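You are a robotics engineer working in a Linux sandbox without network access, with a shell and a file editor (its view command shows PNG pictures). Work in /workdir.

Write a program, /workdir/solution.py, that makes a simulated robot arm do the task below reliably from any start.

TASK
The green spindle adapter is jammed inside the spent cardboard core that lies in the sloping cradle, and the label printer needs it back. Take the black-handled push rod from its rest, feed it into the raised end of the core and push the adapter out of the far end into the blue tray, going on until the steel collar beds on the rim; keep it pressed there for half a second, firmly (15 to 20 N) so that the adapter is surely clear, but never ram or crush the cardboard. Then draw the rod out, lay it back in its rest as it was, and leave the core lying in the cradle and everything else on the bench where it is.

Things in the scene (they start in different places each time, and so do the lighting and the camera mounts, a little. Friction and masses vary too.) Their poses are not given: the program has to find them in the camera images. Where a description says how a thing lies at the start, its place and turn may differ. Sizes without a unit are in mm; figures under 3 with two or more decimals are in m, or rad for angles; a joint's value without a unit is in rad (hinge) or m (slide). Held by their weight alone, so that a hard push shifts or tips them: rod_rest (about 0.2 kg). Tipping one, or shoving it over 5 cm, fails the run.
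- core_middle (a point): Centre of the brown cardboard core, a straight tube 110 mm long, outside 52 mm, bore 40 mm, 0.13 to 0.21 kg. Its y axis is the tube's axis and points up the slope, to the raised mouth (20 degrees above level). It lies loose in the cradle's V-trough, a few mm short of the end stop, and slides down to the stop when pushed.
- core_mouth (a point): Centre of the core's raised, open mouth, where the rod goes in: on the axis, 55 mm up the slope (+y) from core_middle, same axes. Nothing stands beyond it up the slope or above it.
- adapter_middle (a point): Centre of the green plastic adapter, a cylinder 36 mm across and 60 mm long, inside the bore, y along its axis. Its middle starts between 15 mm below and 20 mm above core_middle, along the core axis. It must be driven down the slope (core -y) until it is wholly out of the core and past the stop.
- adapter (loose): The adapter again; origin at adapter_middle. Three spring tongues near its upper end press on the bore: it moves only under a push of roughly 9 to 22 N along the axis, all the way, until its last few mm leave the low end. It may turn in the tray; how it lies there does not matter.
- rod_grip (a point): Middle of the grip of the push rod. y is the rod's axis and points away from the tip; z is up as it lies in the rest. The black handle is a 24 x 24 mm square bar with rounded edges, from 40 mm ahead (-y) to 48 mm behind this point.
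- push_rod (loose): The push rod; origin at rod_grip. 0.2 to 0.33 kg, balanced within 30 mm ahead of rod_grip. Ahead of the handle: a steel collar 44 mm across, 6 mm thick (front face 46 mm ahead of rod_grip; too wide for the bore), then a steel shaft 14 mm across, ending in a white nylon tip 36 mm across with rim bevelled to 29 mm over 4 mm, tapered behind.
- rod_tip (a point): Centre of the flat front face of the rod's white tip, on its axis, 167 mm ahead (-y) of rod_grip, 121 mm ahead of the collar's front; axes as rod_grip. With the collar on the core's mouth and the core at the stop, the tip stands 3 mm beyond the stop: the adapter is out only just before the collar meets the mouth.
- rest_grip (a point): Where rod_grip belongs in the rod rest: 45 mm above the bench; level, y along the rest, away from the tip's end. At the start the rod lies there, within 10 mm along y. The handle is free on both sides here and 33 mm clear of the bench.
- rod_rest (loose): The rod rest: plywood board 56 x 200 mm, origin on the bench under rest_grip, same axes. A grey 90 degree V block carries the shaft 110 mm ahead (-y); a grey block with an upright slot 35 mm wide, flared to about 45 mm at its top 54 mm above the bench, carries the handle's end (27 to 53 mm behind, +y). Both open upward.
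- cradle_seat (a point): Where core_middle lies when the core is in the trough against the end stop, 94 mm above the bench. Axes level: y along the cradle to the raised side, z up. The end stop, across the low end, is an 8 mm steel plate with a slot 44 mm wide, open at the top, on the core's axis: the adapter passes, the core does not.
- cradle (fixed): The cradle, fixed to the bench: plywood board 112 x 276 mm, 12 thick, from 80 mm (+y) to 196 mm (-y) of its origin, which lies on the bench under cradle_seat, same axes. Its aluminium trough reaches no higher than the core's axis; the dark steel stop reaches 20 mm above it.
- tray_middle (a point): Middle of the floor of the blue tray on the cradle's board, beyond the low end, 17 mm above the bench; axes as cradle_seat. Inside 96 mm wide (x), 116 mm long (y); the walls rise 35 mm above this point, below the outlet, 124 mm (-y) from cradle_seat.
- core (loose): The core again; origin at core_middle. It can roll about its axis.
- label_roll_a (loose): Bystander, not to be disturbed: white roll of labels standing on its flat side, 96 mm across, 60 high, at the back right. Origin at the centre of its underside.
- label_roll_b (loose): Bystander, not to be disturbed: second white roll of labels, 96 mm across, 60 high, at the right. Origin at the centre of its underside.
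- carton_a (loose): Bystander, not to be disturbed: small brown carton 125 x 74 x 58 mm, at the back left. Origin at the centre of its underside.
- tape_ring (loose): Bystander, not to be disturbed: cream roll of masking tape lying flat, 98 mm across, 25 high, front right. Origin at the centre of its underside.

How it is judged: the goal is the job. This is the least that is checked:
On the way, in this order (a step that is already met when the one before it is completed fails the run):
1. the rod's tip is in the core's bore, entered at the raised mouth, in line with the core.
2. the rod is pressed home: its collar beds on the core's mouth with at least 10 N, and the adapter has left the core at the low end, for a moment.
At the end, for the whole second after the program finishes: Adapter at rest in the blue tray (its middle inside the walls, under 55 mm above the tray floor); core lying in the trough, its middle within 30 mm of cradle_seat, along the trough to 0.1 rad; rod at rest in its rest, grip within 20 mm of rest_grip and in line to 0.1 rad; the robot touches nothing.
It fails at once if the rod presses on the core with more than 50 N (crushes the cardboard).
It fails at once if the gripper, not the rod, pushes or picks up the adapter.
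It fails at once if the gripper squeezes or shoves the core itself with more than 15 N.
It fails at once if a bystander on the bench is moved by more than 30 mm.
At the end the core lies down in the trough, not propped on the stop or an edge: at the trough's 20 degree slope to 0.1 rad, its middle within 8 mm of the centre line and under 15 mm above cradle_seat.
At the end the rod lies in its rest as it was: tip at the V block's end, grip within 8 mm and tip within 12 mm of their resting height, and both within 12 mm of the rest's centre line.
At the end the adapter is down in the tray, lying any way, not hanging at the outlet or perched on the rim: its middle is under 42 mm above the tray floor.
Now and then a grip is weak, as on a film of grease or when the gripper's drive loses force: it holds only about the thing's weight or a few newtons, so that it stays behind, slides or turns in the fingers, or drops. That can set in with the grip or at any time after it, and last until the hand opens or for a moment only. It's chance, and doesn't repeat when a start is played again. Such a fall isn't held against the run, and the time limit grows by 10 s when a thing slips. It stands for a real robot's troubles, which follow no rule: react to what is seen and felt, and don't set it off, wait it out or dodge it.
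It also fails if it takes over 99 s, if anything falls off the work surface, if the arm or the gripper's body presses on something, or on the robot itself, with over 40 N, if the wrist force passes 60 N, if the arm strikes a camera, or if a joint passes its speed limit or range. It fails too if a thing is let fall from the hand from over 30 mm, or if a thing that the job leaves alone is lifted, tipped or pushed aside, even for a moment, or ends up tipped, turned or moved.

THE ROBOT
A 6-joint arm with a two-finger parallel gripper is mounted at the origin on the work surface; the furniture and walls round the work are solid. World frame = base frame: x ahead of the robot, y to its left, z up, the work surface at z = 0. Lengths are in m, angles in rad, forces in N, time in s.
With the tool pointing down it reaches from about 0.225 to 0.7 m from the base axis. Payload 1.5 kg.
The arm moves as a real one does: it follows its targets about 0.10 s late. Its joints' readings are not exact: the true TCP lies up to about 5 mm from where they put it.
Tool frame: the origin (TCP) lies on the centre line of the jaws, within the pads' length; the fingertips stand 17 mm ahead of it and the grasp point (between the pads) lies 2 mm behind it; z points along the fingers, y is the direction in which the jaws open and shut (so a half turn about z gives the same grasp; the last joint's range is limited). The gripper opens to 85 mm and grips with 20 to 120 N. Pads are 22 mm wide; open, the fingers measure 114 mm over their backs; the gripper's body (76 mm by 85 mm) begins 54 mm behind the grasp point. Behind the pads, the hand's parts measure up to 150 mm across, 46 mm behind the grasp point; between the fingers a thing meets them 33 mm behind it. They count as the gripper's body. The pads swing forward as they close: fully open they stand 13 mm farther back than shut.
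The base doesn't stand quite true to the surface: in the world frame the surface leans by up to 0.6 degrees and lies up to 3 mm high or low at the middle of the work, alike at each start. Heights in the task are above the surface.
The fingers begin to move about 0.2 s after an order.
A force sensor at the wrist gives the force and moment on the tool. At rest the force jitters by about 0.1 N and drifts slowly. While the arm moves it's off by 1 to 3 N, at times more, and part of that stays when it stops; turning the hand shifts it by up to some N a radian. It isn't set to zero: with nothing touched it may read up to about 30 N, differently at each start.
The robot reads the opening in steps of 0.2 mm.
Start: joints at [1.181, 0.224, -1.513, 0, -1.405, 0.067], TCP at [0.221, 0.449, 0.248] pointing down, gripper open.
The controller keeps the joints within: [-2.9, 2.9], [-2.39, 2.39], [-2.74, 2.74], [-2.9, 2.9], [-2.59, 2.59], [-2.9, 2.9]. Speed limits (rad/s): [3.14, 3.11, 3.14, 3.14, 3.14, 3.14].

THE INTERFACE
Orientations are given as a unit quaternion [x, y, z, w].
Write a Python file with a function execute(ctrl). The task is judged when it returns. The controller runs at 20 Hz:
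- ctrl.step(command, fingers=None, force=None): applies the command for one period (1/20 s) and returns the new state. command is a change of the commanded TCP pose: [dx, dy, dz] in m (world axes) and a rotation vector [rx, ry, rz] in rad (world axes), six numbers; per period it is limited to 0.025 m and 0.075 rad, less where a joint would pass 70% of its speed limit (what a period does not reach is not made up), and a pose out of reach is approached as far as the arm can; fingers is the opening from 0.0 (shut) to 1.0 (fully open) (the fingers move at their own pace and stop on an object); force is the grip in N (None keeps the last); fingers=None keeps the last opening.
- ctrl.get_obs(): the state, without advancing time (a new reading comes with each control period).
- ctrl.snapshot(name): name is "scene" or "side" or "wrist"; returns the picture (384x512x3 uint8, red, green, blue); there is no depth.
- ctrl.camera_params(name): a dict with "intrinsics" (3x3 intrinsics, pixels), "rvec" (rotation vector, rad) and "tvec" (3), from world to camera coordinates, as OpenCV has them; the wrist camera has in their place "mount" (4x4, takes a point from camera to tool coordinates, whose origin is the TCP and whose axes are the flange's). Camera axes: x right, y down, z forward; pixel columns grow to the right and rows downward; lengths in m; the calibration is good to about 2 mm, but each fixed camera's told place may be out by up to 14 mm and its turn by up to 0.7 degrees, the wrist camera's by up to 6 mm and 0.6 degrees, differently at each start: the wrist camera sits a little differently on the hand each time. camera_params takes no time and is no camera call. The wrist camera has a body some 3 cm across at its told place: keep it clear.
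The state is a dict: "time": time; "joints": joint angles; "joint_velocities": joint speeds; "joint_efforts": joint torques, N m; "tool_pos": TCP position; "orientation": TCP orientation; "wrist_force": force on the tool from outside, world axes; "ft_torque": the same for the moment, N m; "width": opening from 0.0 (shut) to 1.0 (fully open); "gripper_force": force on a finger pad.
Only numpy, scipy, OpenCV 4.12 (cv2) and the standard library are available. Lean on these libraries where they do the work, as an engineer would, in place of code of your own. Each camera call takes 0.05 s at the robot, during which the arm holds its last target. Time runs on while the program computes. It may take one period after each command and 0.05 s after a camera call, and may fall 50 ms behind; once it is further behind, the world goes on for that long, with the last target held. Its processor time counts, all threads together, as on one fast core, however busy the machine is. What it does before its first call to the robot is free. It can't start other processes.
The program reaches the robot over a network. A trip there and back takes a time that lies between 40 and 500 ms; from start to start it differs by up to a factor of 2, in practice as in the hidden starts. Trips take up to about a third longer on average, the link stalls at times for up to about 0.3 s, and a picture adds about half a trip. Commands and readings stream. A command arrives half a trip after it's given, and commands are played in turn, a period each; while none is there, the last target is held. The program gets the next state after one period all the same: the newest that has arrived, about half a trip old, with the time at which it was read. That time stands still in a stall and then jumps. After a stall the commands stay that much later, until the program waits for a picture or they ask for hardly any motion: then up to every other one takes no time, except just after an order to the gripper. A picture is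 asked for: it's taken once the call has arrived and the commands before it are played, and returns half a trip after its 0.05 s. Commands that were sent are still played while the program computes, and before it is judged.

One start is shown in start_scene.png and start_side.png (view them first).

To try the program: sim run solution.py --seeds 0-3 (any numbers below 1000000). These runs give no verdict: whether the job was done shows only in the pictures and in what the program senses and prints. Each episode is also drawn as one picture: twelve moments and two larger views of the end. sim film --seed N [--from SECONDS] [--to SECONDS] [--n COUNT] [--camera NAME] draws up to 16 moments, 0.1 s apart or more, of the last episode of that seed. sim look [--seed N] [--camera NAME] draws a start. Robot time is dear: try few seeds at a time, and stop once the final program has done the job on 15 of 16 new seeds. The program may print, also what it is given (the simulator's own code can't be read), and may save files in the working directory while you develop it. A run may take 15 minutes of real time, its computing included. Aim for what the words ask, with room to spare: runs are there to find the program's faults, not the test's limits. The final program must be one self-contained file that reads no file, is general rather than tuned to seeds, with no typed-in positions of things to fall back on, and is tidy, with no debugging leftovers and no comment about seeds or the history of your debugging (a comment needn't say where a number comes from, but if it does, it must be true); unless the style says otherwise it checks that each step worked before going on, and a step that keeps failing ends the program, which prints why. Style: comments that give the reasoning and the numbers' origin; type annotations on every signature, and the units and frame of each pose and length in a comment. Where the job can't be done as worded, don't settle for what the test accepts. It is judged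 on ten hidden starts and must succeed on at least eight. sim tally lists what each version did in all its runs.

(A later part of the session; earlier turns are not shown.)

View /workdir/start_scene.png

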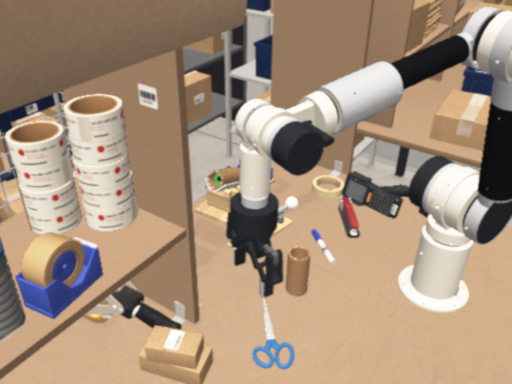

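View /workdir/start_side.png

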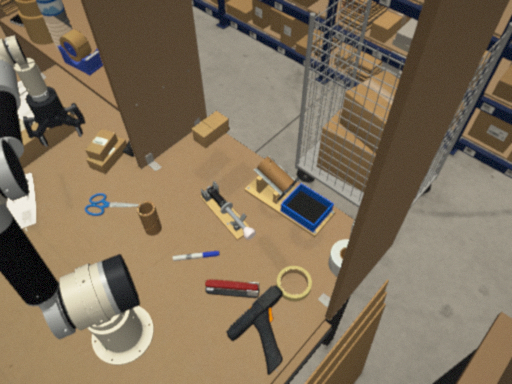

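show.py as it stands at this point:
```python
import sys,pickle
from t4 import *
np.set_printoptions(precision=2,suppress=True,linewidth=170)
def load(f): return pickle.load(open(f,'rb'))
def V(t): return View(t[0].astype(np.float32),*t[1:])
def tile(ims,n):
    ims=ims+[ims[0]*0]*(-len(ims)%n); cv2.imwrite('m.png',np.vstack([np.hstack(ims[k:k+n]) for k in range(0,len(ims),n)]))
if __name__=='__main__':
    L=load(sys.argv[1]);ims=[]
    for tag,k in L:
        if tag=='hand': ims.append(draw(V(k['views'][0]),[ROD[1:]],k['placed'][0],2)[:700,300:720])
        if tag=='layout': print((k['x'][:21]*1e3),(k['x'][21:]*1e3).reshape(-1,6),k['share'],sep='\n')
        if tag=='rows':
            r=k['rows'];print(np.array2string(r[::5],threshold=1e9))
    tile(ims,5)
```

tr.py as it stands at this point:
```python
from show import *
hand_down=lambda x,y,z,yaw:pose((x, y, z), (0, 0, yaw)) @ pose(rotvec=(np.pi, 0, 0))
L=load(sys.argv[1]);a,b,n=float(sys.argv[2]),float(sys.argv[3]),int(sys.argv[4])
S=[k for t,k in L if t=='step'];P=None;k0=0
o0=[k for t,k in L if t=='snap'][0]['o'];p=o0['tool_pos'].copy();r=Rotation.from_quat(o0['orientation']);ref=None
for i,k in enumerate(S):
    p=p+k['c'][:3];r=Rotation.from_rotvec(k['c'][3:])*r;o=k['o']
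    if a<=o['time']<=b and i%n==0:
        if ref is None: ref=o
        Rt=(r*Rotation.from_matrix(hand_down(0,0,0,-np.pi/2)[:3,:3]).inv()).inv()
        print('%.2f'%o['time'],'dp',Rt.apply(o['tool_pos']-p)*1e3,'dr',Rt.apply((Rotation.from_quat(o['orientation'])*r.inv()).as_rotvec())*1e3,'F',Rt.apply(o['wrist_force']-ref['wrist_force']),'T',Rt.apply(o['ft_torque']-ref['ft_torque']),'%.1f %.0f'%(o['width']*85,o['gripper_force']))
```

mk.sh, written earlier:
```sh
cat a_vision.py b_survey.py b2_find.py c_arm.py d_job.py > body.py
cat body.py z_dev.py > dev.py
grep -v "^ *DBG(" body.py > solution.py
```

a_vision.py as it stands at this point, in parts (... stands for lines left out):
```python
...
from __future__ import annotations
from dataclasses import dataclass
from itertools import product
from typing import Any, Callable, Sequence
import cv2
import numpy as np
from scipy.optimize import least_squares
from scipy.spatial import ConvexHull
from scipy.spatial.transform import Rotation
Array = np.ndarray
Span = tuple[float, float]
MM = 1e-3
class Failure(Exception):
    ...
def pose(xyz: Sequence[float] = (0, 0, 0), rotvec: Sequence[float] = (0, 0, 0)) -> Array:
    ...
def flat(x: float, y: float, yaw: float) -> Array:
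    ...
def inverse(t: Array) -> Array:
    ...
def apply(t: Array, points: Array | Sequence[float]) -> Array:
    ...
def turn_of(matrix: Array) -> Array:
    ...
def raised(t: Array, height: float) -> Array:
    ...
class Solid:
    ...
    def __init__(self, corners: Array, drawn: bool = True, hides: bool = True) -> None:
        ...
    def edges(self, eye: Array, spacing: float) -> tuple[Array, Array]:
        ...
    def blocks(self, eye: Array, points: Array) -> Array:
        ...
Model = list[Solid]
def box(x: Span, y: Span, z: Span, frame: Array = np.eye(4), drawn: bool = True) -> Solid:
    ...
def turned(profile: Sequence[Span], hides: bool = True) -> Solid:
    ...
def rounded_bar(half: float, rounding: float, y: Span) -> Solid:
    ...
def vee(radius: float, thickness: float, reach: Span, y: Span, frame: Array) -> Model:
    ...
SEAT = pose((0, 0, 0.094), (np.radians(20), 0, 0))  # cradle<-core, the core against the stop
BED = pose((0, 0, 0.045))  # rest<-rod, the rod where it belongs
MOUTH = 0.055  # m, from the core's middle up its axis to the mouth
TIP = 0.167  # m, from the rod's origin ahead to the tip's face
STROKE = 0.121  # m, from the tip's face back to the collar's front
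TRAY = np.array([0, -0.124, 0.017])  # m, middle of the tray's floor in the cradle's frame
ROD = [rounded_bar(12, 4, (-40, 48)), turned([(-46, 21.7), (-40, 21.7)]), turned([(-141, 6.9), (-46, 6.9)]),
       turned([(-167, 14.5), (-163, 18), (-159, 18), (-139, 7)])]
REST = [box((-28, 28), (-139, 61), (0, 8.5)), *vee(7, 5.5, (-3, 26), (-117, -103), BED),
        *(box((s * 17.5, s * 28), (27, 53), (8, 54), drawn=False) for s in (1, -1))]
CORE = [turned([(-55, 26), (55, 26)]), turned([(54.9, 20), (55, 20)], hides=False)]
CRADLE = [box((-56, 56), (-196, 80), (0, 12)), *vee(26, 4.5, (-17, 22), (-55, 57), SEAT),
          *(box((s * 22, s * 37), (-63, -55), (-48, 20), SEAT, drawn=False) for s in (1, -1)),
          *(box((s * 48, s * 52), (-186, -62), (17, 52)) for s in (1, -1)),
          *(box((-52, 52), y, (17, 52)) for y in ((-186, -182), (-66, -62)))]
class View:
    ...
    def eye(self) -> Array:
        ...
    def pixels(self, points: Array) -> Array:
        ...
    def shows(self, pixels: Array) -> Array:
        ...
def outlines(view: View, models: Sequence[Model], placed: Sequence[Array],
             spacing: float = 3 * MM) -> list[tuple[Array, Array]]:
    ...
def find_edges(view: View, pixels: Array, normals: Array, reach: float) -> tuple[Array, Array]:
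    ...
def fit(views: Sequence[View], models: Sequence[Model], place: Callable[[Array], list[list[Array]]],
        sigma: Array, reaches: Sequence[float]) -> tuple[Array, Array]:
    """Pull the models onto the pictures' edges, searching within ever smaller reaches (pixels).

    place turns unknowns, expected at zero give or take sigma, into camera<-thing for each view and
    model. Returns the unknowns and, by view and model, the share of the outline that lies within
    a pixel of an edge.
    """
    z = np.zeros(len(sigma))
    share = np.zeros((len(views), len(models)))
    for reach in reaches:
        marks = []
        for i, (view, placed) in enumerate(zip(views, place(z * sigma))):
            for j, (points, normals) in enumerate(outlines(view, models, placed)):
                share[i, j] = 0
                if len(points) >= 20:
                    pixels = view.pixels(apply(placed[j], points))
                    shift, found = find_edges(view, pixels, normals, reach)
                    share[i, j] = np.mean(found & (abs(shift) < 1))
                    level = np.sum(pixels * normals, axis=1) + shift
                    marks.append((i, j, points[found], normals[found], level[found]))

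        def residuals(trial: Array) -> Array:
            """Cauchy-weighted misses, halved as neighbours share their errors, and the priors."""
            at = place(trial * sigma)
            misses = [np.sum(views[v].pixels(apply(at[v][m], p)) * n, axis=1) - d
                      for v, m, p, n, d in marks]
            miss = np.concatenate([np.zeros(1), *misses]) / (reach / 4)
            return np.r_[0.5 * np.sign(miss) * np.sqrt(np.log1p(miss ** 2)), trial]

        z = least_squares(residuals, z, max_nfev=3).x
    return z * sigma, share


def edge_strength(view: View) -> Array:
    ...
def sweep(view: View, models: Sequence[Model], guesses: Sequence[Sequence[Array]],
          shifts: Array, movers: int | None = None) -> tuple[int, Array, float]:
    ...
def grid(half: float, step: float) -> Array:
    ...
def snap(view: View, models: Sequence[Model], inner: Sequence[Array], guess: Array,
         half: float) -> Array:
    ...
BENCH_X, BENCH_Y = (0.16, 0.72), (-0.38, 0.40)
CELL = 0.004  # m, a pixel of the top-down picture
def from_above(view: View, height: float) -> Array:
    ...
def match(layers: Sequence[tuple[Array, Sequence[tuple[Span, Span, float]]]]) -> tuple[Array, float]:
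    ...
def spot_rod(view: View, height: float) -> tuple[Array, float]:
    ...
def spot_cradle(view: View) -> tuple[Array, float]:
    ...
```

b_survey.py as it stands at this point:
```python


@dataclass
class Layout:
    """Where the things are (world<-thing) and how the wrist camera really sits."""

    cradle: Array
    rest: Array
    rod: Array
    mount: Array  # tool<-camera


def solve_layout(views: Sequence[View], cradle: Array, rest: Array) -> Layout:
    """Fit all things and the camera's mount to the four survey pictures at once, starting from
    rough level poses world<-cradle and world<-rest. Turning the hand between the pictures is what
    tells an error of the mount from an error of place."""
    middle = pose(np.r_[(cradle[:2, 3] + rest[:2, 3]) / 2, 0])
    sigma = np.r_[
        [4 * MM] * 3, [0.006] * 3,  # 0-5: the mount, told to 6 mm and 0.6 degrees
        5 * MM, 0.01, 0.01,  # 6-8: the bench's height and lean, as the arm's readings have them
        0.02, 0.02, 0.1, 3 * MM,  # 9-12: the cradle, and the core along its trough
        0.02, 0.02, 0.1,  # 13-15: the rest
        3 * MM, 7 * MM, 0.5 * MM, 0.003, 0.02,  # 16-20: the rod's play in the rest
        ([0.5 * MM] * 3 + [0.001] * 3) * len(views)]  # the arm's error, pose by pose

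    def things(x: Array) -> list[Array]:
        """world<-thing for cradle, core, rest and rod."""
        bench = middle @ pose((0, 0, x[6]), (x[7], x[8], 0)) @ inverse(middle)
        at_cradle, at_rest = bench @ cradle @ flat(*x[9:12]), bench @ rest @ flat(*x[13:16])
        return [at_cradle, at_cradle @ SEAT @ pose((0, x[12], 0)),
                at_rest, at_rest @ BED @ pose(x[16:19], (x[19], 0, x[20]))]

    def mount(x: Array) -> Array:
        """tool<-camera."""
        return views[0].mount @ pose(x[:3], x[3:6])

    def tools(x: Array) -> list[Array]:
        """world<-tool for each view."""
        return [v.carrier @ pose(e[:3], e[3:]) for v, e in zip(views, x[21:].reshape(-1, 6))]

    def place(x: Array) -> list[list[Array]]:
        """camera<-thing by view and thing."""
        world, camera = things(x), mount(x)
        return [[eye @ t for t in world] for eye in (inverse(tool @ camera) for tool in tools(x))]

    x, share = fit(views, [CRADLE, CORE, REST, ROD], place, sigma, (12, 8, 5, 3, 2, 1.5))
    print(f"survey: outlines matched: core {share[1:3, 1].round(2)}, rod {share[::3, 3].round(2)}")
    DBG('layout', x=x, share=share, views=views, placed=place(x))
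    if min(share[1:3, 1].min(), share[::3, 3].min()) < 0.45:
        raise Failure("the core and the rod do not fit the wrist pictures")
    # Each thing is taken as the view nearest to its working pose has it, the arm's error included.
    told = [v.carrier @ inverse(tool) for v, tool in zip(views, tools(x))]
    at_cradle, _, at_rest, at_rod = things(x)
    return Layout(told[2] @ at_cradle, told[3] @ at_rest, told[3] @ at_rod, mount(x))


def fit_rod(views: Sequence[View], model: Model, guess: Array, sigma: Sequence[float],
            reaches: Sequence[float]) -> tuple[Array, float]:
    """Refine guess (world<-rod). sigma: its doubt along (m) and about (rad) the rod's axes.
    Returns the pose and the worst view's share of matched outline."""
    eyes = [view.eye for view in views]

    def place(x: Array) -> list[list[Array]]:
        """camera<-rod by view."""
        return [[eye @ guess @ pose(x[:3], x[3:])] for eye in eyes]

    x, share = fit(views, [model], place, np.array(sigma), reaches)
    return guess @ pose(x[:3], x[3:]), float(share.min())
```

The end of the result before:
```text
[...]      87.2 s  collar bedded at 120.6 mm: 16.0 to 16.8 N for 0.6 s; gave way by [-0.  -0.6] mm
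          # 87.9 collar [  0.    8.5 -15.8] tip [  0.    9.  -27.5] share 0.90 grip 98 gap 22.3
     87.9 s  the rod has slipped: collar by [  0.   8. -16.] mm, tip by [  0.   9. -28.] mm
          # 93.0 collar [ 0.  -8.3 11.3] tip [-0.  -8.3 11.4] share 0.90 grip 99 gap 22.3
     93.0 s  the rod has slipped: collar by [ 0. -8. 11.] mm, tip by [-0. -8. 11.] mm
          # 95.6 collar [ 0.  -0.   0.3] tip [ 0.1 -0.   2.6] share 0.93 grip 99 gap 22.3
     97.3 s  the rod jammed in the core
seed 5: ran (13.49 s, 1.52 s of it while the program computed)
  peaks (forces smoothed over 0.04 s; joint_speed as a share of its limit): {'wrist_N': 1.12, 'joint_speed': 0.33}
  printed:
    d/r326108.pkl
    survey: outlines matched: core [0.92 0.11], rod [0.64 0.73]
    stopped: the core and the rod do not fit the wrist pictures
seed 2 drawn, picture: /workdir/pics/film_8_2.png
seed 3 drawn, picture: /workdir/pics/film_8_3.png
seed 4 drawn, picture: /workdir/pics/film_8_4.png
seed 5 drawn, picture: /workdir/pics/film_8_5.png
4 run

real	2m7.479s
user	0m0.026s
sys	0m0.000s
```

```bash
cd /workdir; cat > show.py <<'E'
import sys,pickle
from dev import *
np.set_printoptions(precision=2,suppress=True,linewidth=170)
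def draw(view,bodies,placed,z=3):
    im=cv2.resize(view.image[...,::-1].clip(0,255).astype(np.uint8),None,fx=z,fy=z,interpolation=cv2.INTER_CUBIC)
    for t,(p,n) in zip(placed,outlines(view,bodies,placed,3*MM)):
        for u in view.pixels(apply(t,p)): cv2.circle(im,tuple((((u+.5)*z-.5)*16).astype(int).tolist()),14,(0,0,255),-1,cv2.LINE_AA,4)
    return im
def load(f): return pickle.load(open(f,'rb'))
def V(t): return View(t[0].astype(np.float32),*t[1:])
def tile(ims,n,f='m.png'):
    ims=ims+[ims[0]*0]*(-len(ims)%n); cv2.imwrite(f,np.vstack([np.hstack(ims[k:k+n]) for k in range(0,len(ims),n)]))
if __name__=='__main__':
    L=load(sys.argv[1]);ims=[];what=sys.argv[2]
    for tag,k in L:
        if tag!=what: continue
        if tag=='hand': ims.append(draw(V(k['views'][0]),[ROD[1:],CORE[:1]][:len(k['placed'][0])],k['placed'][0],1.6)[:560,240:570])
        if tag=='layout':
            print((k['x'][:21]*1e3),(k['x'][21:]*1e3).reshape(-1,6),k['share'],sep='\n');ims=[draw(V(v),[CRADLE,CORE,REST,ROD],p,1.6) for v,p in zip(k['views'],k['placed'])]
        if tag in('rest','fallen'): ims+=[draw(V(v),[REST,ROD][-len(p):],p,1.6) for v,p in zip(k['views'],k['placed'])]
    if what=='row': print(np.array2string(np.array([k['r'] for t,k in L if t=='row'])[::int(sys.argv[3])],threshold=1e9))
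    else: tile(ims[:18],6 if what=='hand' else 2,*sys.argv[3:])
E
python3 show.py d/r326108.pkl layout; python3 show.py d/r352216.pkl hand m2.png; for f in d/r333722 d/r352216 d/r350961; do python3 show.py $f.pkl layout /tmp/x.png | head -5; done; python3 show.py d/r350961.pkl row 8 | head -50
```

View /workdir/m.png

View /workdir/m2.png

```text
[  0.65   0.85  -4.38 -12.89  -1.27  -9.39  -2.82  -6.14  17.74  -5.05  -3.51  17.49  -0.45  -8.2    0.35  17.19   0.    -1.69  -1.04   1.13  -4.98]
[[-0.45  0.08 -1.82 -0.3   0.12 -1.33]
 [ 0.35  0.03  0.61  0.07  0.25  1.4 ]
 [ 0.23  0.44  0.63  0.59 -0.04 -0.45]
 [-0.13 -0.54  0.51 -0.24 -0.67  0.14]]
[[0.87 0.71 0.83 0.64]
 [0.92 0.92 0.   0.  ]
 [0.11 0.11 0.56 0.42]
 [0.41 0.28 0.95 0.73]]
[-1.67 -3.39 -5.18 -2.58  1.16 -7.85 -2.86 -7.67 12.37  1.55 -0.15 16.68 -0.21  2.04 -7.75 10.99  0.08  6.7  -0.2   0.18  0.73]
[[-0.05 -0.23 -0.57  0.23 -0.89 -0.39]
 [ 0.13  0.12  0.62 -0.34  1.01  0.16]
 [ 0.04 -0.25 -0.34  0.24  0.   -0.12]
 [-0.03  0.33  0.23 -0.11 -0.21  0.13]]
[ -1.68   2.65  -2.18   6.38   8.22  -3.13  -2.27 -17.04  12.25  -1.7   -1.73  20.69  -0.35  -0.66  -3.56  -8.14   0.04   3.07   0.15   0.95   1.79]
[[ 0.16 -0.43  0.53 -0.2  -0.   -0.18]
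 [-0.18  0.55 -0.    0.22  0.25 -0.01]
 [ 0.1  -0.03  0.19 -0.01 -0.33 -0.13]
 [-0.1  -0.12 -0.77 -0.21  0.29  0.16]]
[-1.28  2.45 -5.99 -1.64  5.43 -1.65 -4.37 -9.55 11.72 -2.13 -2.68  7.48 -0.14 -3.56 -6.95 -0.8  -0.05  7.2  -0.01  1.28  2.1 ]
[[-0.08 -0.07 -0.09  0.03  0.62 -0.54]
 [ 0.2  -0.04  0.4  -0.14 -0.43  0.54]
 [ 0.07 -0.3  -0.55  0.08 -0.06  0.18]
 [-0.2   0.4   0.13 -0.12 -0.14 -0.28]]
[[ 19.62 -14.25 -15.05   0.     0.     0.15   0.2   -0.02  97.92]
 [ 20.02  -8.25 -14.8    0.     0.     0.53   0.58   0.16  97.92]
 [ 20.43  -2.25  -5.69   0.     0.     1.03  -0.04  -0.26  97.92]
 [ 20.82   0.6   -1.08   0.     0.     0.15   0.04   0.01  97.92]
 [ 21.22   3.     1.06   0.     0.    -0.19   0.28   0.01  97.92]
 [ 21.62   5.4    3.45   0.     0.    -0.34   0.39  -0.15  97.92]
 [ 22.01   7.8    5.78   0.     0.     0.19   0.95  -0.07  97.92]
 [ 22.43  10.2    8.26   0.     0.     0.39   0.72  -0.39  97.92]
 [ 22.82  12.6   10.66   0.     0.    -0.22   0.26  -0.35  97.92]
 [ 23.23  15.9   13.1    0.     0.     0.27   0.49   0.12  97.92]
 [ 23.62  20.7   17.27   0.     0.     0.11   0.11  -0.1   97.92]
 [ 24.02  25.5   20.63   0.     0.    -0.15   5.89   0.36  97.95]
 [ 24.39  30.3   25.94   0.     0.    -0.02   5.53  -0.68  97.93]
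 [ 24.81  35.1   31.58   0.     0.     0.27   5.52  -0.17  97.92]
 [ 25.23  39.9   36.45   0.     0.     0.46   5.61  -0.69  97.9 ]
 [ 25.62  44.7   41.24   0.     0.     0.26   5.11  -0.88  97.9 ]
 [ 25.98  49.5   45.54   0.     0.     0.15   5.95  -0.1   97.9 ]
 [ 26.41  54.3   49.89   0.     0.    -0.11   5.22  -1.07  97.91]
 [ 26.82  59.1   54.95   0.     0.     0.15   5.66  -0.74  97.91]
 [ 27.23  63.9   59.75   0.     0.     0.06   5.8   -0.32  97.91]
 [ 27.62  68.7   64.47   0.     0.    -0.01   4.92  -0.34  97.91]
 [ 28.    73.5   69.05   0.     0.    -0.29   5.27  -0.29  97.91]
 [ 28.43  78.3   74.17   0.     0.     0.64   5.58   0.06  97.91]
 [ 28.81  83.1   78.76   0.     0.     0.31   5.58  -0.69  97.91]
 [ 29.21  87.9   83.6    0.     0.    -0.08   5.79  -0.81  97.91]
 [ 30.37  92.7   89.41   0.     0.    -0.69   5.04  -1.34  97.93]
 [ 30.77  97.5   94.     0.    -0.    -0.23   5.46  -0.51  97.9 ]
 [ 31.17 102.3   98.88   0.    -0.     0.24   4.93  -0.71  97.9 ]
 [ 31.57 105.1  103.62   0.    -0.    -0.09   4.43  -0.59  97.89]
 [ 31.97 106.7  105.29   0.    -0.     0.06   4.16  -0.45  97.9 ]
 [ 32.38 108.3  107.46   0.    -0.    -0.27   0.02  -0.51  97.94]
 [ 32.77 109.9  109.09   0.    -0.    -0.13   0.26  -0.32 100.57]
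 [ 33.16 111.5  110.25   0.    -0.     0.17   0.29  -0.55 103.12]
 [ 33.58 113.1  111.74   0.    -0.    -0.02   0.31  -0.34 103.14]
 [ 34.12 114.7  113.6    0.    -0.     0.44   0.13  -0.28 103.13]
 [ 34.52 116.25 114.79   0.    -0.     0.07  -0.09  -0.02 103.12]
 [ 34.92 117.45 116.31   0.    -0.     0.07  -0.07  -0.55 103.12]
 [ 35.32 118.65 117.53   0.    -0.     0.21  -0.16  -0.5  103.12]
 [ 35.73 119.85 118.59   0.    -0.     0.06   0.1   -0.72 103.12]
 [ 36.12 121.05 119.9    0.    -0.     0.04   0.28  -0.53 103.12]
 [ 36.52 122.25 120.38   0.    -0.     0.49   3.33  -0.06 103.15]
 [ 36.92 123.44 120.49   0.    -0.    -0.04   8.42   1.43 103.36]
 [ 37.27 124.41 120.51   0.     0.02  -0.03  10.53  -0.19 103.29]
 [ 37.81 125.11 120.55   0.     0.02   0.26  12.35  -0.01 103.23]
 [ 38.22 125.61 120.62   0.     0.02   0.11  14.24   0.09 103.23]
 [ 38.62 125.95 120.6    0.     0.02   0.13  15.26   0.15 103.23]
 [ 39.02 126.2  120.63   0.     0.02   0.03  15.86  -0.05 103.24]
 [ 39.42 126.35 120.59   0.     0.02  -0.19  16.54   0.24 103.24]
 [ 41.29 115.93 110.56   0.    -0.37   1.44  15.84  -4.04 102.59]
 [ 41.67 117.53 110.6    0.    -1.52   1.32  18.88  -4.33 102.57]
```

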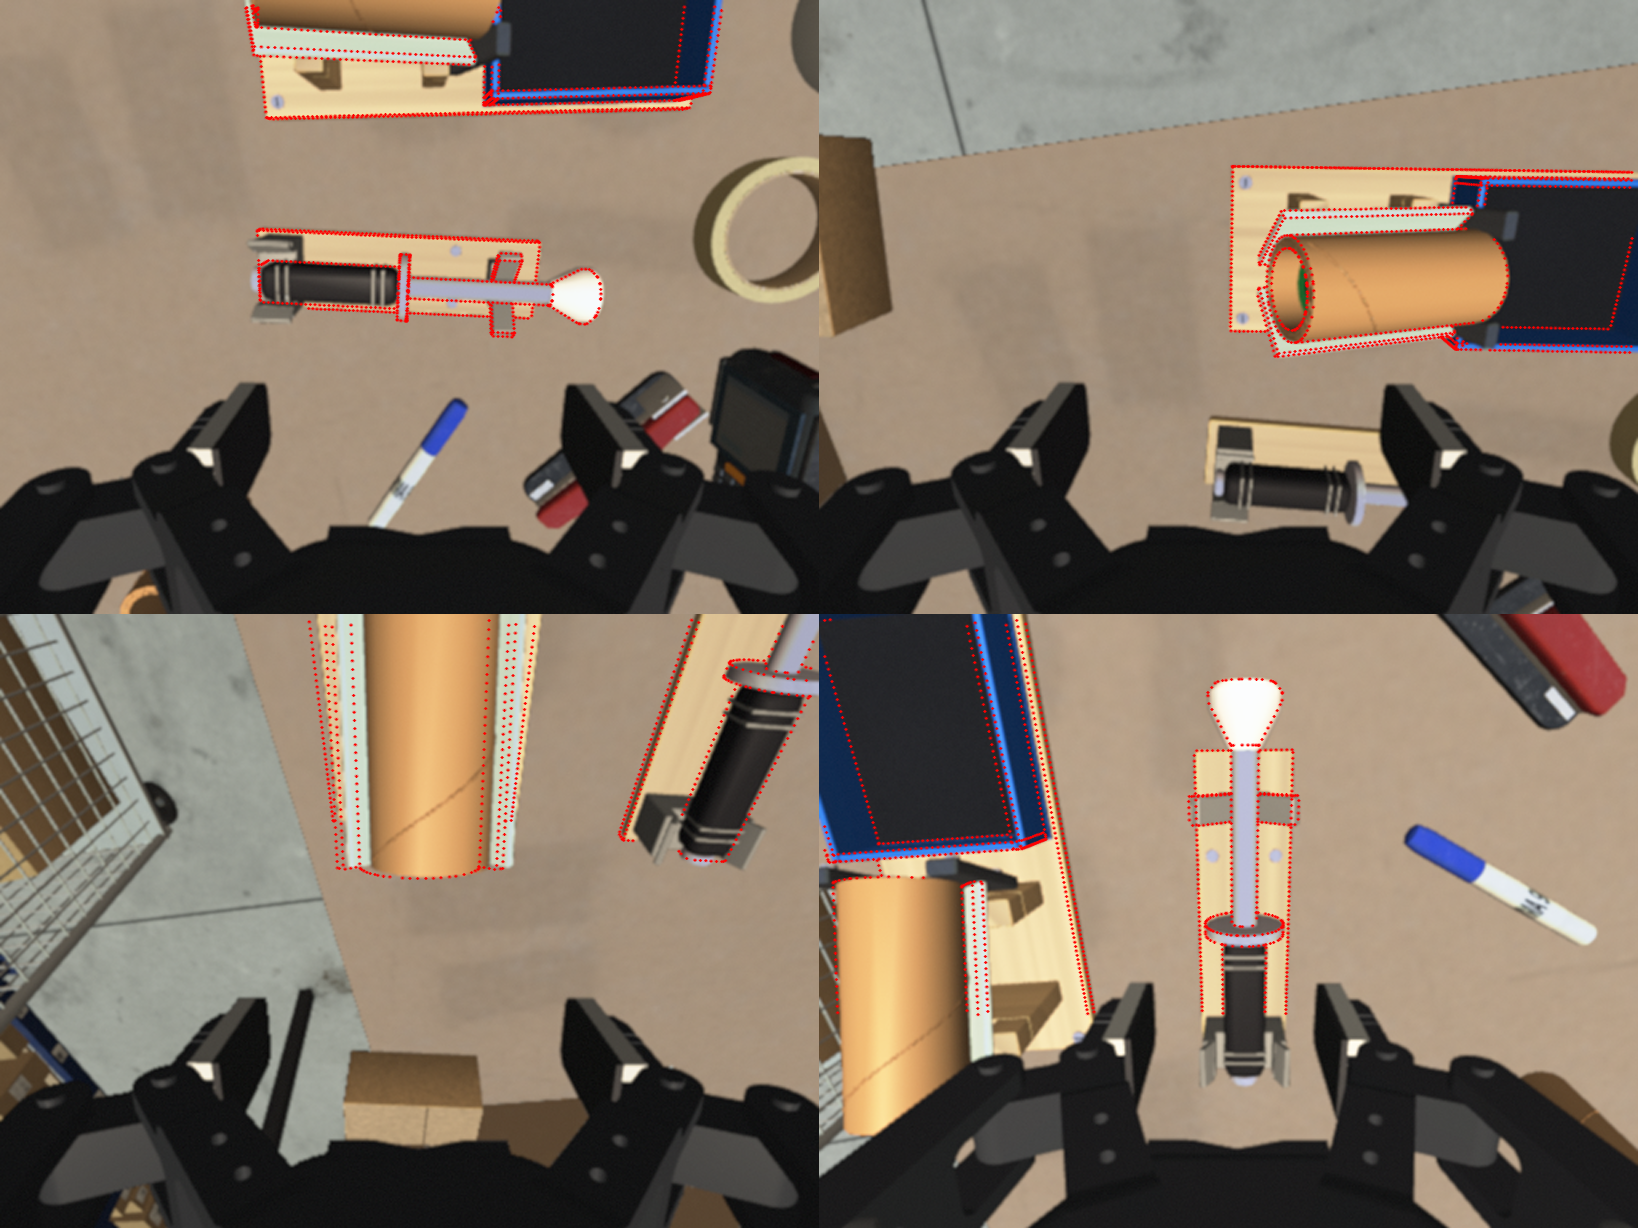

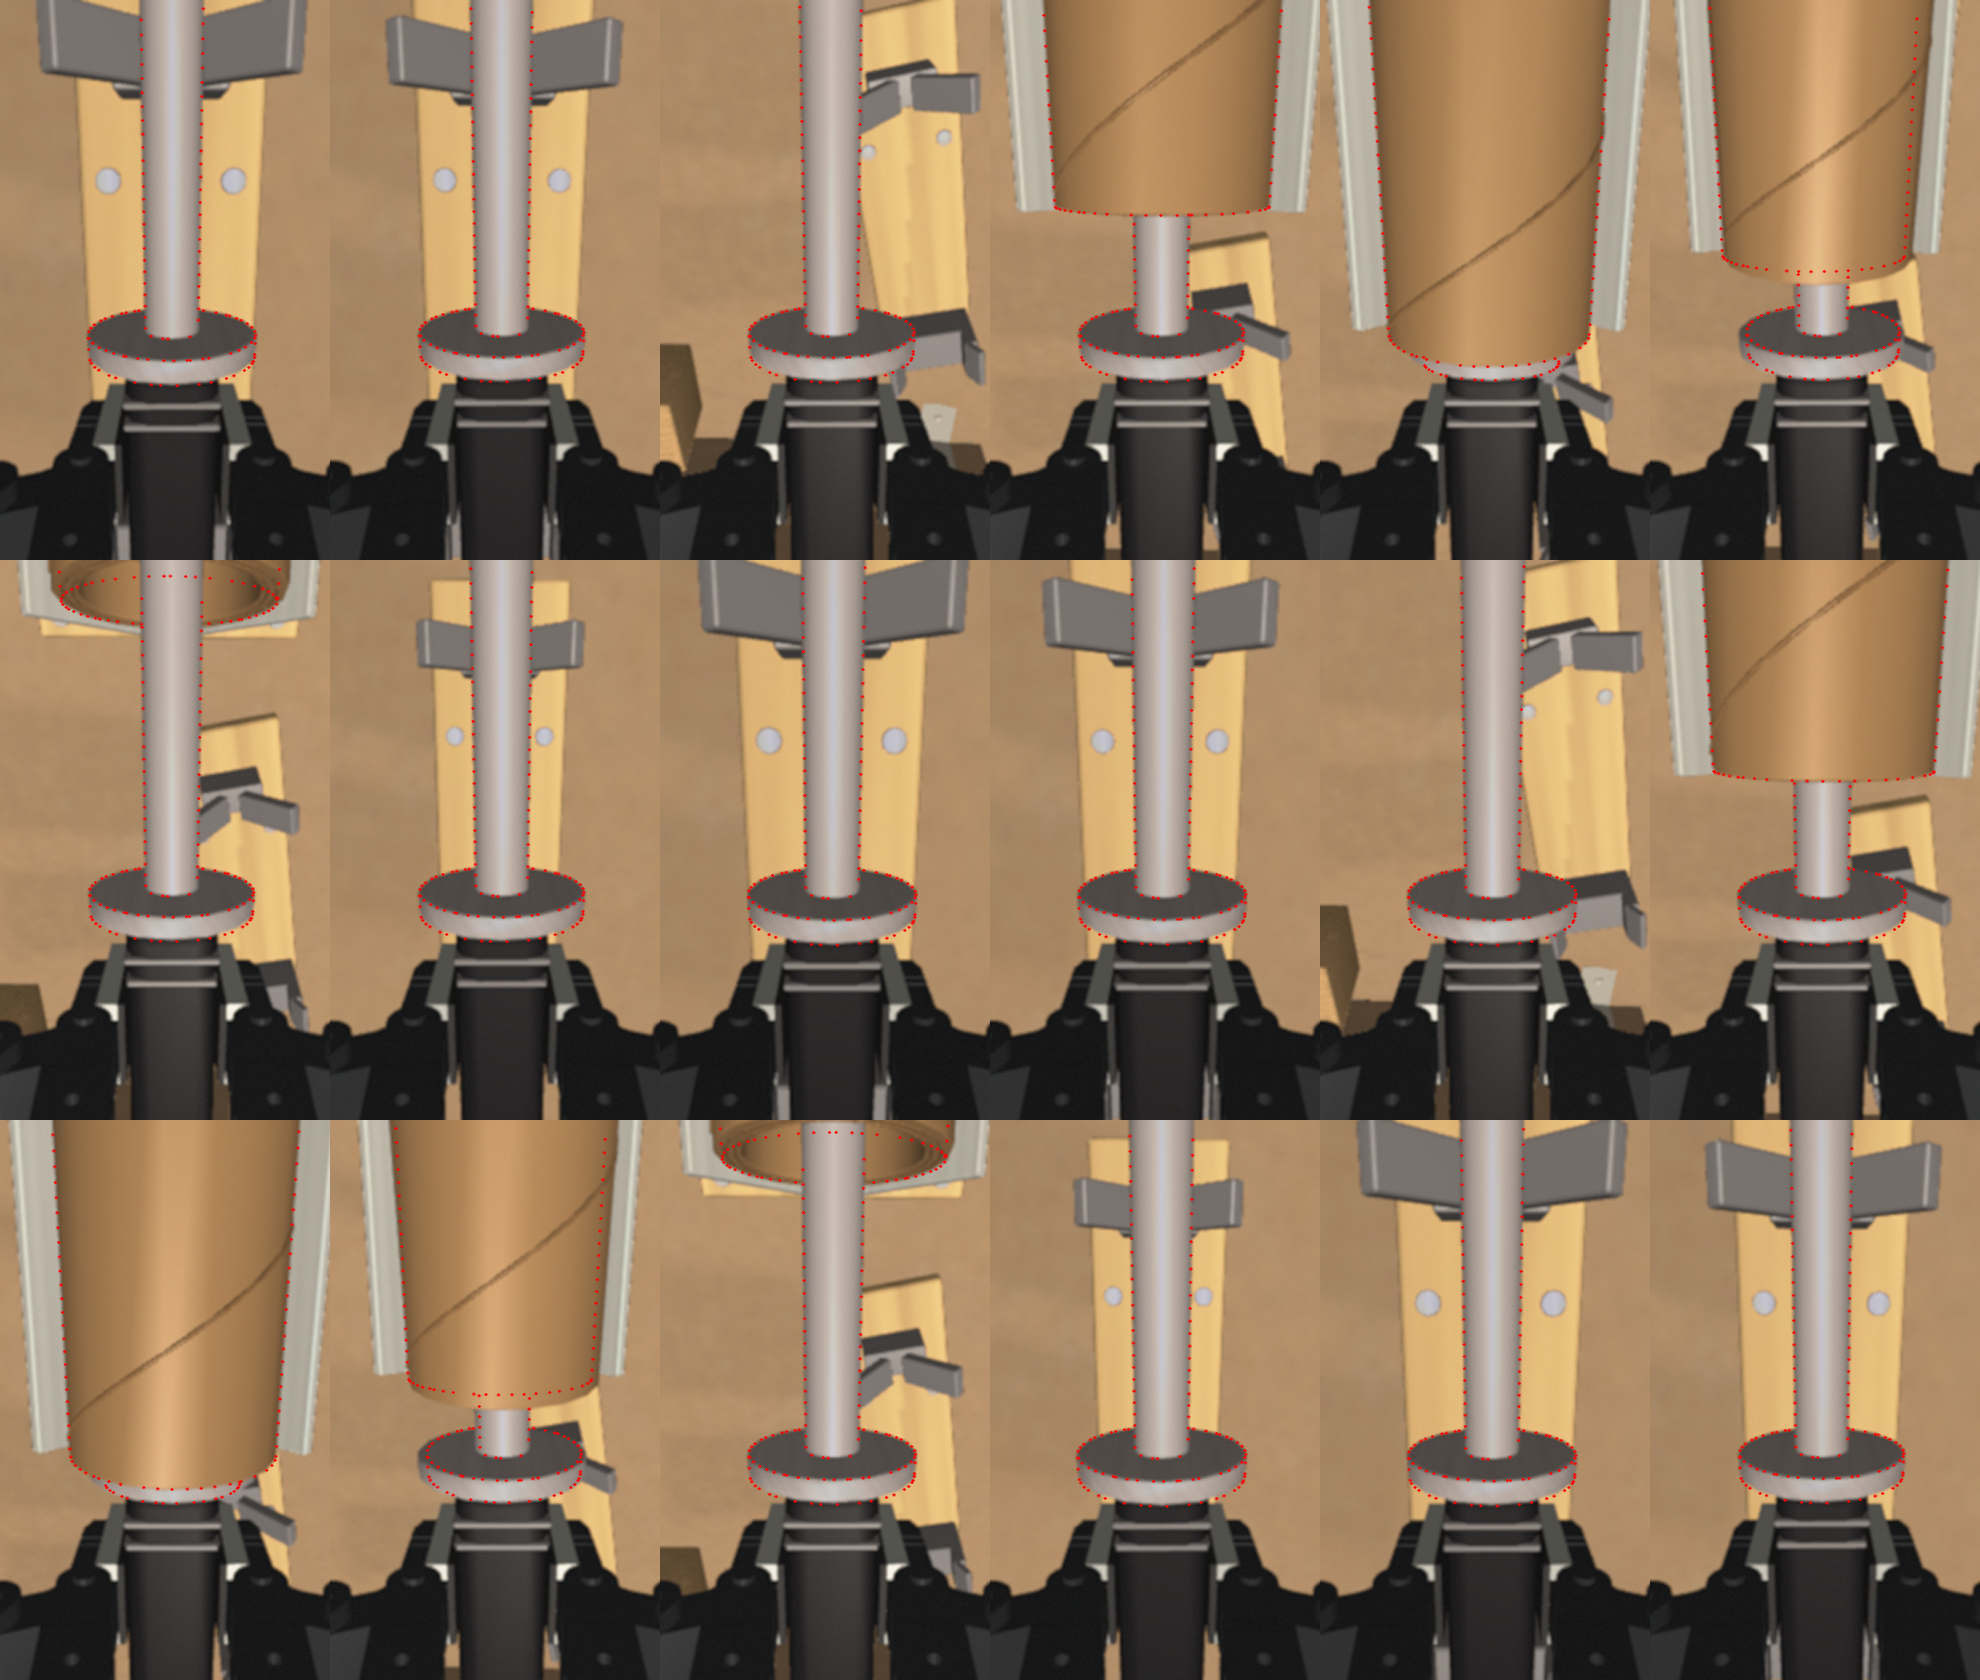

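```bash
cd /workdir; sed -i '2d' tr.py; python3 tr.py d/r333722.pkl 12.2 15 3; cat > gf.py <<'E'
from show import *
for f in sys.argv[1:]:
    L=load(f);last=None;out=[]
    for t,k in L:
        if t=='step':
            o=k['o'];c=(o['gripper_force'],o['width']*85)
            if last is None or abs(c[0]-last[0])>2 or (c[0]>0 and abs(c[1]-last[1])>.3): out.append('%.1f:%.0fN/%.1f'%(o['time'],*c));last=c
    print(f,' '.join(out))
E
python3 gf.py d/r352216.pkl d/r350961.pkl; python3 show.py d/r352216.pkl row 6 | head -64
```

```text
12.32 dp [-0.1   0.37  9.63] dr [-1.5   0.65  0.45] F [0. 0. 0.] T [0. 0. 0.] 49.3 0
12.47 dp [-0.13  0.39  3.03] dr [-1.48  0.8   0.44] F [-0.64 -0.84 -0.23] T [-0.01 -0.   -0.01] 49.3 0
12.62 dp [-0.07  0.42  0.45] dr [-1.42  0.56  0.43] F [-0.49 -0.28 -0.2 ] T [-0.01  0.   -0.  ] 49.3 0
12.78 dp [0.02 0.45 0.44] dr [-1.32  0.27  0.49] F [-0.37 -0.08 -0.36] T [-0.02  0.   -0.01] 43.4 0
12.93 dp [0.09 0.45 0.53] dr [-1.31  0.04  0.12] F [ 0.35 -0.06  2.05] T [ 0.01 -0.14 -0.01] 23.5 22
13.07 dp [0.11 0.43 0.51] dr [-1.36  0.04  0.16] F [-0.45  0.71  3.74] T [ 0.21 -0.01 -0.04] 23.5 23
13.22 dp [0.08 0.46 0.51] dr [-1.39  0.07  0.22] F [-0.53  0.97  3.48] T [ 0.21 -0.01 -0.04] 23.5 23
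13.36 dp [0.08 0.46 0.5 ] dr [-1.42  0.09  0.28] F [-0.53  0.82  3.65] T [ 0.2  -0.01 -0.05] 23.5 23
13.94 dp [0.1  0.43 0.14] dr [-1.42  0.08  0.18] F [-0.39  0.9   3.32] T [ 0.21 -0.01 -0.04] 23.5 23
14.09 dp [ 0.25  0.43 -1.83] dr [-1.29 -0.3   0.34] F [-1.9   1.71 16.37] T [ 0.39  0.22 -0.11] 22.3 99
14.22 dp [ 0.2   0.26 -6.09] dr [-0.61 -0.22  0.11] F [-1.86  1.75 16.45] T [ 0.41  0.22 -0.11] 22.3 99
14.39 dp [-0.56 -0.15 -8.98] dr [-0.68  1.51  0.12] F [-0.03 -0.64 -3.4 ] T [-0.01 -0.03  0.02] 22.3 98
14.53 dp [-2.24 -1.06 -5.31] dr [-2.89  5.28  0.69] F [-0.92 -0.14 -3.64] T [ 0.   -0.01 -0.  ] 22.3 98
14.69 dp [-1.16 -0.73 -0.34] dr [-2.28  2.58  0.16] F [ 0.16  0.03 -2.19] T [ 0.01 -0.02 -0.  ] 22.3 98
14.83 dp [-0.09 -0.36  2.06] dr [-1.7   0.76  0.01] F [-0.43  0.12 -3.03] T [-0.   -0.02 -0.01] 22.3 98
14.98 dp [-0.13 -0.35  5.84] dr [-1.68  0.69 -0.42] F [-0.54  0.06 -2.92] T [ 0.01 -0.01 -0.01] 22.3 98
d/r352216.pkl 0.8:0N/85.0 14.0:22N/23.5 15.3:25N/23.5 15.6:100N/22.3 54.5:20N/23.8 54.5:0N/31.7 59.6:22N/23.5 60.9:100N/22.3 61.1:98N/22.3 95.8:100N/22.3 101.9:13N/23.8 102.0:0N/27.0 107.1:23N/23.5 107.3:9N/23.8 108.6:101N/22.3
d/r350961.pkl 0.8:0N/85.0 13.7:20N/23.5 14.8:98N/22.6 32.5:100N/22.3 32.9:102N/22.3 46.7:104N/22.3 55.0:0N/30.7 60.2:21N/23.5 61.4:99N/22.6
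[[ 19.84 -14.25 -15.17   0.     0.     0.02   0.15  -0.02 100.07]
 [ 20.16  -9.75 -15.14   0.     0.    -0.35   0.19  -0.41 100.07]
 [ 20.46  -5.25 -10.74   0.     0.     0.38  -0.12  -0.28 100.07]
 [ 20.74  -0.75  -4.96   0.     0.    -0.91  -0.42   0.   100.07]
 [ 21.02   1.05  -0.55   0.     0.    -0.07   0.23  -0.72 100.07]
 [ 21.33   2.85   1.01   0.     0.    -0.11  -0.01  -0.45 100.07]
 [ 21.65   4.65   2.82   0.     0.    -0.02  -0.27  -0.22 100.07]
 [ 21.96   6.45   4.63   0.     0.    -0.09   0.13  -0.19 100.07]
 [ 22.23   8.25   6.2    0.     0.     0.06  -0.11  -0.21 100.07]
 [ 22.55  10.05   8.15   0.     0.     0.29  -0.07   0.12 100.07]
 [ 22.85  11.85   9.88   0.     0.     0.31   0.32  -0.22 100.07]
 [ 23.16  13.65  11.75   0.     0.     0.49   0.07  -0.29 100.07]
 [ 23.46  16.95  13.54   0.     0.     0.56   0.29  -0.45 100.07]
 [ 23.76  20.55  17.03   0.     0.     0.49   0.36  -0.4  100.07]
 [ 24.06  24.15  20.5    0.     0.     0.29   0.45  -0.45 100.07]
 [ 24.33  27.75  23.82   0.     0.    -0.04   0.67  -0.86 100.07]
 [ 24.64  31.35  27.63   0.     0.     0.19  -0.19   0.04 100.07]
 [ 24.96  34.95  31.46   0.     0.    -0.27   0.23   0.01 100.07]
 [ 25.26  38.55  33.63   0.     0.     0.07   5.04  -0.01 100.14]
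 [ 25.55  42.15  37.69   0.     0.     0.3    5.5    0.24 100.14]
 [ 25.84  45.75  41.42   0.     0.     0.58   4.99  -0.02 100.14]
 [ 26.14  49.35  45.11   0.     0.     0.54   5.48  -0.45 100.14]
 [ 26.45  52.95  49.2    0.     0.     0.64   5.44  -0.76 100.12]
 [ 26.76  56.55  53.01   0.     0.     0.53   4.92  -1.   100.12]
 [ 27.05  60.15  56.54   0.     0.     0.7    5.02  -0.62 100.11]
 [ 27.36  63.75  60.27   0.    -0.    -0.02   4.77  -1.05 100.1 ]
 [ 27.65  67.35  63.8    0.    -0.04  -0.01   4.44  -1.25 100.09]
 [ 27.94  70.95  67.32   0.    -0.04   0.47   4.56  -1.2  100.08]
 [ 28.25  74.55  71.07   0.    -0.04   0.25   4.24  -1.22 100.08]
 [ 28.55  78.15  74.72   0.    -0.04   0.38   5.19  -1.38 100.08]
 [ 28.84  81.75  78.21   0.    -0.04   0.23   5.18  -1.53 100.07]
 [ 29.16  85.35  82.02   0.    -0.04   0.28   5.24  -1.58 100.06]
 [ 29.43  88.95  85.33   0.    -0.05   0.64   5.39  -0.83 100.06]
 [ 30.52  92.55  89.02   0.    -0.05  -0.12   5.19  -1.42  99.95]
 [ 30.83  96.15  92.74   0.    -0.05   0.19   5.43  -0.09  99.97]
 [ 31.13  99.75  96.23   0.    -0.05   0.43   5.16  -0.33  99.98]
 [ 31.43 103.35  99.49   0.    -0.05   0.44   4.87  -0.68  99.99]
 [ 31.7  104.95 102.71   0.    -0.05   0.48   4.87  -0.73  99.99]
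 [ 32.03 106.15 104.56   0.    -0.05   0.66   4.3   -0.35  99.98]
 [ 32.32 107.35 105.69   0.    -0.05   0.6    4.24  -0.94  99.98]
 [ 32.62 108.55 107.64   0.    -0.05  -0.2   -0.65  -0.12  99.77]
 [ 32.92 109.75 108.42   0.    -0.05   0.03  -0.16   0.06  99.63]
 [ 33.23 110.95 109.46   0.    -0.05   0.1    0.1   -0.07  99.63]
 [ 33.52 112.15 110.54   0.    -0.05   0.17   0.05   0.2   99.64]
 [ 33.81 113.35 111.71   0.    -0.05   0.14   0.18  -0.51  99.64]
 [ 34.12 114.55 112.97   0.    -0.05   0.12  -0.33  -0.12  99.64]
 [ 34.42 115.75 114.13   0.    -0.05   0.27   0.39  -0.8   99.64]
 [ 34.73 116.65 115.38   0.    -0.05   0.33  -0.1   -0.73  99.64]
 [ 35.02 117.55 116.41   0.    -0.05   0.48  -0.02  -0.63  99.64]
 [ 35.31 118.45 117.25   0.    -0.05  -0.21  -0.    -0.18  99.64]
 [ 35.62 119.35 118.16   0.    -0.05   0.04  -0.05  -0.45  99.64]
 [ 35.92 120.25 119.05   0.    -0.05   0.29   0.42  -0.05  99.64]
 [ 36.23 121.15 120.01   0.    -0.05   0.08   0.03  -0.18  99.64]
 [ 36.52 122.05 120.15   0.    -0.05  -0.37   6.51   0.75 100.03]
 [ 36.83 122.83 120.21   0.    -0.05   0.4   11.28   1.72 100.19]
 [ 37.11 123.28 120.26   0.     0.03   1.32  13.18   2.14 100.26]
 [ 37.41 123.59 120.27   0.     0.25   1.92  14.73   2.13 100.32]
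 [ 37.73 123.81 120.3    0.08   0.4    1.48  15.56   1.8  100.32]
 [ 38.03 123.98 120.32   0.27   0.44   2.22  15.87   1.32 100.3 ]
 [ 38.33 124.11 120.31   0.47   0.44   2.04  16.15   1.04 100.3 ]
 [ 38.62 124.17 120.33   0.56   0.61   1.79  16.89   2.7  100.35]
 [ 38.92 124.22 120.31   0.68   0.9    2.12  16.83   2.03 100.33]
 [ 41.08 110.89 106.97   0.71   0.31  -0.16  12.1   -4.01  99.35]
 [ 41.37 112.09 107.02   0.71  -0.44   0.02  16.38  -4.21  99.4 ]
```

```bash
cd /workdir; python3 - <<'E'
def sub(f,*pairs):
    s=open(f).read()
    for a,b in pairs:
        assert a in s,a
        s=s.replace(a,b)
    open(f,'w').write(s)
sub('a_vision.py',
('''        sigma: Array, reaches: Sequence[float]) -> tuple[Array, Array]:''','''        sigma: Array, reaches: Sequence[float], start: Array | None = None,
        use: Array | None = None) -> tuple[Array, Array]:'''),
('''    model. Returns the unknowns and, by view and model, the share of the outline that lies within
    a pixel of an edge.''','''    model. start: where the unknowns begin. use: which models count in which view. Returns the
    unknowns and, by view and model, the share of the outline that lies within a pixel of an edge.'''),
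("    z = np.zeros(len(sigma))\n","    z = np.zeros(len(sigma)) if start is None else start / sigma\n"),
("if len(points) >= 20:","if len(points) >= 20 and (use is None or use[i, j]):"))
sub('b_survey.py',
("5 * MM, 0.01, 0.01,","5 * MM, 0.015, 0.015,"),
('''    x, share = fit(views, [CRADLE, CORE, REST, ROD], place, sigma, (12, 8, 5, 3, 2, 1.5))
''','''    # The mount's error can exceed the gap between two parallel edges of the trough. So each view
    # is first slid onto the things it was taken of, and only those count in the first rounds.
    models, x = [CRADLE, CORE, REST, ROD], np.zeros(len(sigma))
    subjects = [slice(2, 4), slice(0, 2), slice(0, 2), slice(2, 4)]
    shifts = np.vstack([grid(0.02, 2 * MM) + (0, 0, dz) for dz in (-8 * MM, 0, 8 * MM)])
    use = np.zeros((len(views), len(models)), bool)
    for i, (view, subject) in enumerate(zip(views, subjects)):
        _, shift, _ = sweep(view, models[subject], [things(x)[subject]], shifts)
        x[21 + 6 * i:24 + 6 * i] = -shift @ view.carrier[:3, :3]
        use[i, subject] = True
    x, _ = fit(views, models, place, sigma, (6, 5, 3), x, use)
    x, share = fit(views, models, place, sigma, (4, 2.5, 1.5), x)
'''),
("< 0.45:","< 0.55:"))
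s=open('b2_find.py').read()
s+='''

def rod_profile(view: View, held: Array) -> Array:
    """Brightness steps down the wrist picture along the top of the held rod (tool<-rod), from the
    collar over the handle's pale rings. No background shows there, so it changes only with a slip."""
    column = round(view.pixels(apply(inverse(view.mount) @ held, (0, -0.043, 0.022)))[0])
    strip = view.image[205:300, max(column - 8, 0):column + 9].mean(axis=(1, 2))
    steps = np.diff(np.log(strip + 20))
    return steps / np.linalg.norm(steps)
'''
open('b2_find.py','w').write(s)
E
sh mk.sh; cat > t8.py <<'E'
from show import *
import time,dev
for f in sys.argv[1:]:
    L=load(f);k=[k for t,k in L if t=='layout'][0];views=[V(v) for v in k['views']]
    cr=views[2].carrier@inverse(SEAT@hand_down(0,.085,.085,-np.pi/2));re=views[3].carrier@inverse(hand_down(0,-.055,.18,-np.pi/2))
    F=lambda t:flat(t[0,3],t[1,3],np.arctan2(t[1,0],t[0,0]))
    t=time.process_time();l=solve_layout(views,F(cr),F(re));print(f,time.process_time()-t,dev._LOG[-1][1]['x'][:21]*1e3,dev._LOG[-1][1]['share'].ravel())
    P=[rod_profile(V(k['views'][0]),inverse(GRASP)) for t,k in L if t=='hand']
    print(np.array([p@P[0] for p in P]))
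    if P: print('shifted',np.array([np.roll(P[0],s)@P[0] for s in (1,2,3)]))
E
OMP_NUM_THREADS=1 python3 t8.py d/r3*.pkl
```

```text
survey: outlines matched: core [0.91 1.  ], rod [0.79 0.81]
d/r326108.pkl 0.7249036929999999 [ -2.18   5.42  -2.84  -0.82   2.1  -11.42  -3.82  -6.73   8.92  -5.67  -1.46  20.07   0.23  -8.     1.86  18.05   0.28  -1.68   0.03   1.17  -0.33] [0.9  0.67 0.91 0.79 0.91 0.91 0.   0.   0.98 1.   0.97 0.46 0.77 0.49 0.92 0.81]
[]
survey: outlines matched: core [0.88 1.  ], rod [0.76 0.87]
d/r333722.pkl 0.71016056 [-1.61 -3.35 -5.12 -2.19  0.88 -7.79 -2.93 -7.03 12.65  1.45  0.06 16.29 -0.19  1.44 -0.77 11.18  0.01 -0.27 -0.26  0.14  1.28] [0.82 0.89 0.45 0.76 0.83 0.88 0.   0.   0.94 1.   0.52 0.66 0.78 0.72 0.58 0.87]
[1.   0.76 0.74 0.88 0.88 0.92 0.69 0.92 0.92 0.94]
shifted [ 0.68  0.12 -0.22]
survey: outlines matched: core [0.88 1.  ], rod [0.6  0.62]
d/r344075.pkl 0.6362754849999999 [  3.1   -1.41  -4.3   -1.71   5.83   0.66  -2.21 -12.24  11.63   0.67  -6.33  16.85  -0.36   0.74  -4.35   2.45  -0.1    0.14  -0.09  -0.92   2.39] [0.91 0.84 0.7  0.6  0.9  0.88 0.98 0.   0.93 1.   0.9  0.6  0.8  0.68 0.9  0.62]
[ 1.    0.92  0.89  0.88  0.73  0.53  0.53  0.46 -0.35]
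shifted [ 0.7   0.15 -0.21]
survey: outlines matched: core [0.89 0.99], rod [0.82 0.92]
d/r350961.pkl 0.6426837540000001 [-1.48  2.23 -5.91 -2.19  6.23 -1.77 -4.58 -9.79 12.32 -2.22 -2.58  7.68 -0.26 -3.9  -7.11 -0.28 -0.03  7.22 -0.02  1.14  2.03] [0.89 0.91 0.93 0.82 0.91 0.89 0.   0.   1.   0.99 0.96 0.68 0.85 0.55 0.98 0.92]
[1.   0.98 0.98 0.98 0.91 0.88 0.99 0.91 0.99 0.98 0.98 0.98 0.91 0.97 0.94]
shifted [ 0.69  0.13 -0.23]
survey: outlines matched: core [0.93 1.  ], rod [0.75 0.76]
d/r352216.pkl 0.6625918270000004 [ -1.81   2.65  -2.28   6.34   8.84  -2.62  -2.44 -18.75  11.78  -1.92  -1.67  20.2   -0.47  -0.53  -3.57  -7.97   0.03   3.13   0.18   0.65   1.71] [0.79 0.66 0.79 0.75 0.78 0.93 0.84 0.71 0.9  1.   0.93 0.7  0.99 0.   0.91 0.77]
[ 1.    0.02  0.03 -0.   -0.04 -0.07 -0.08 -0.02  0.97  0.89  0.88  0.88  0.81  0.81  0.78  0.98  0.99  0.34  0.36]
shifted [ 0.71  0.19 -0.17]
```

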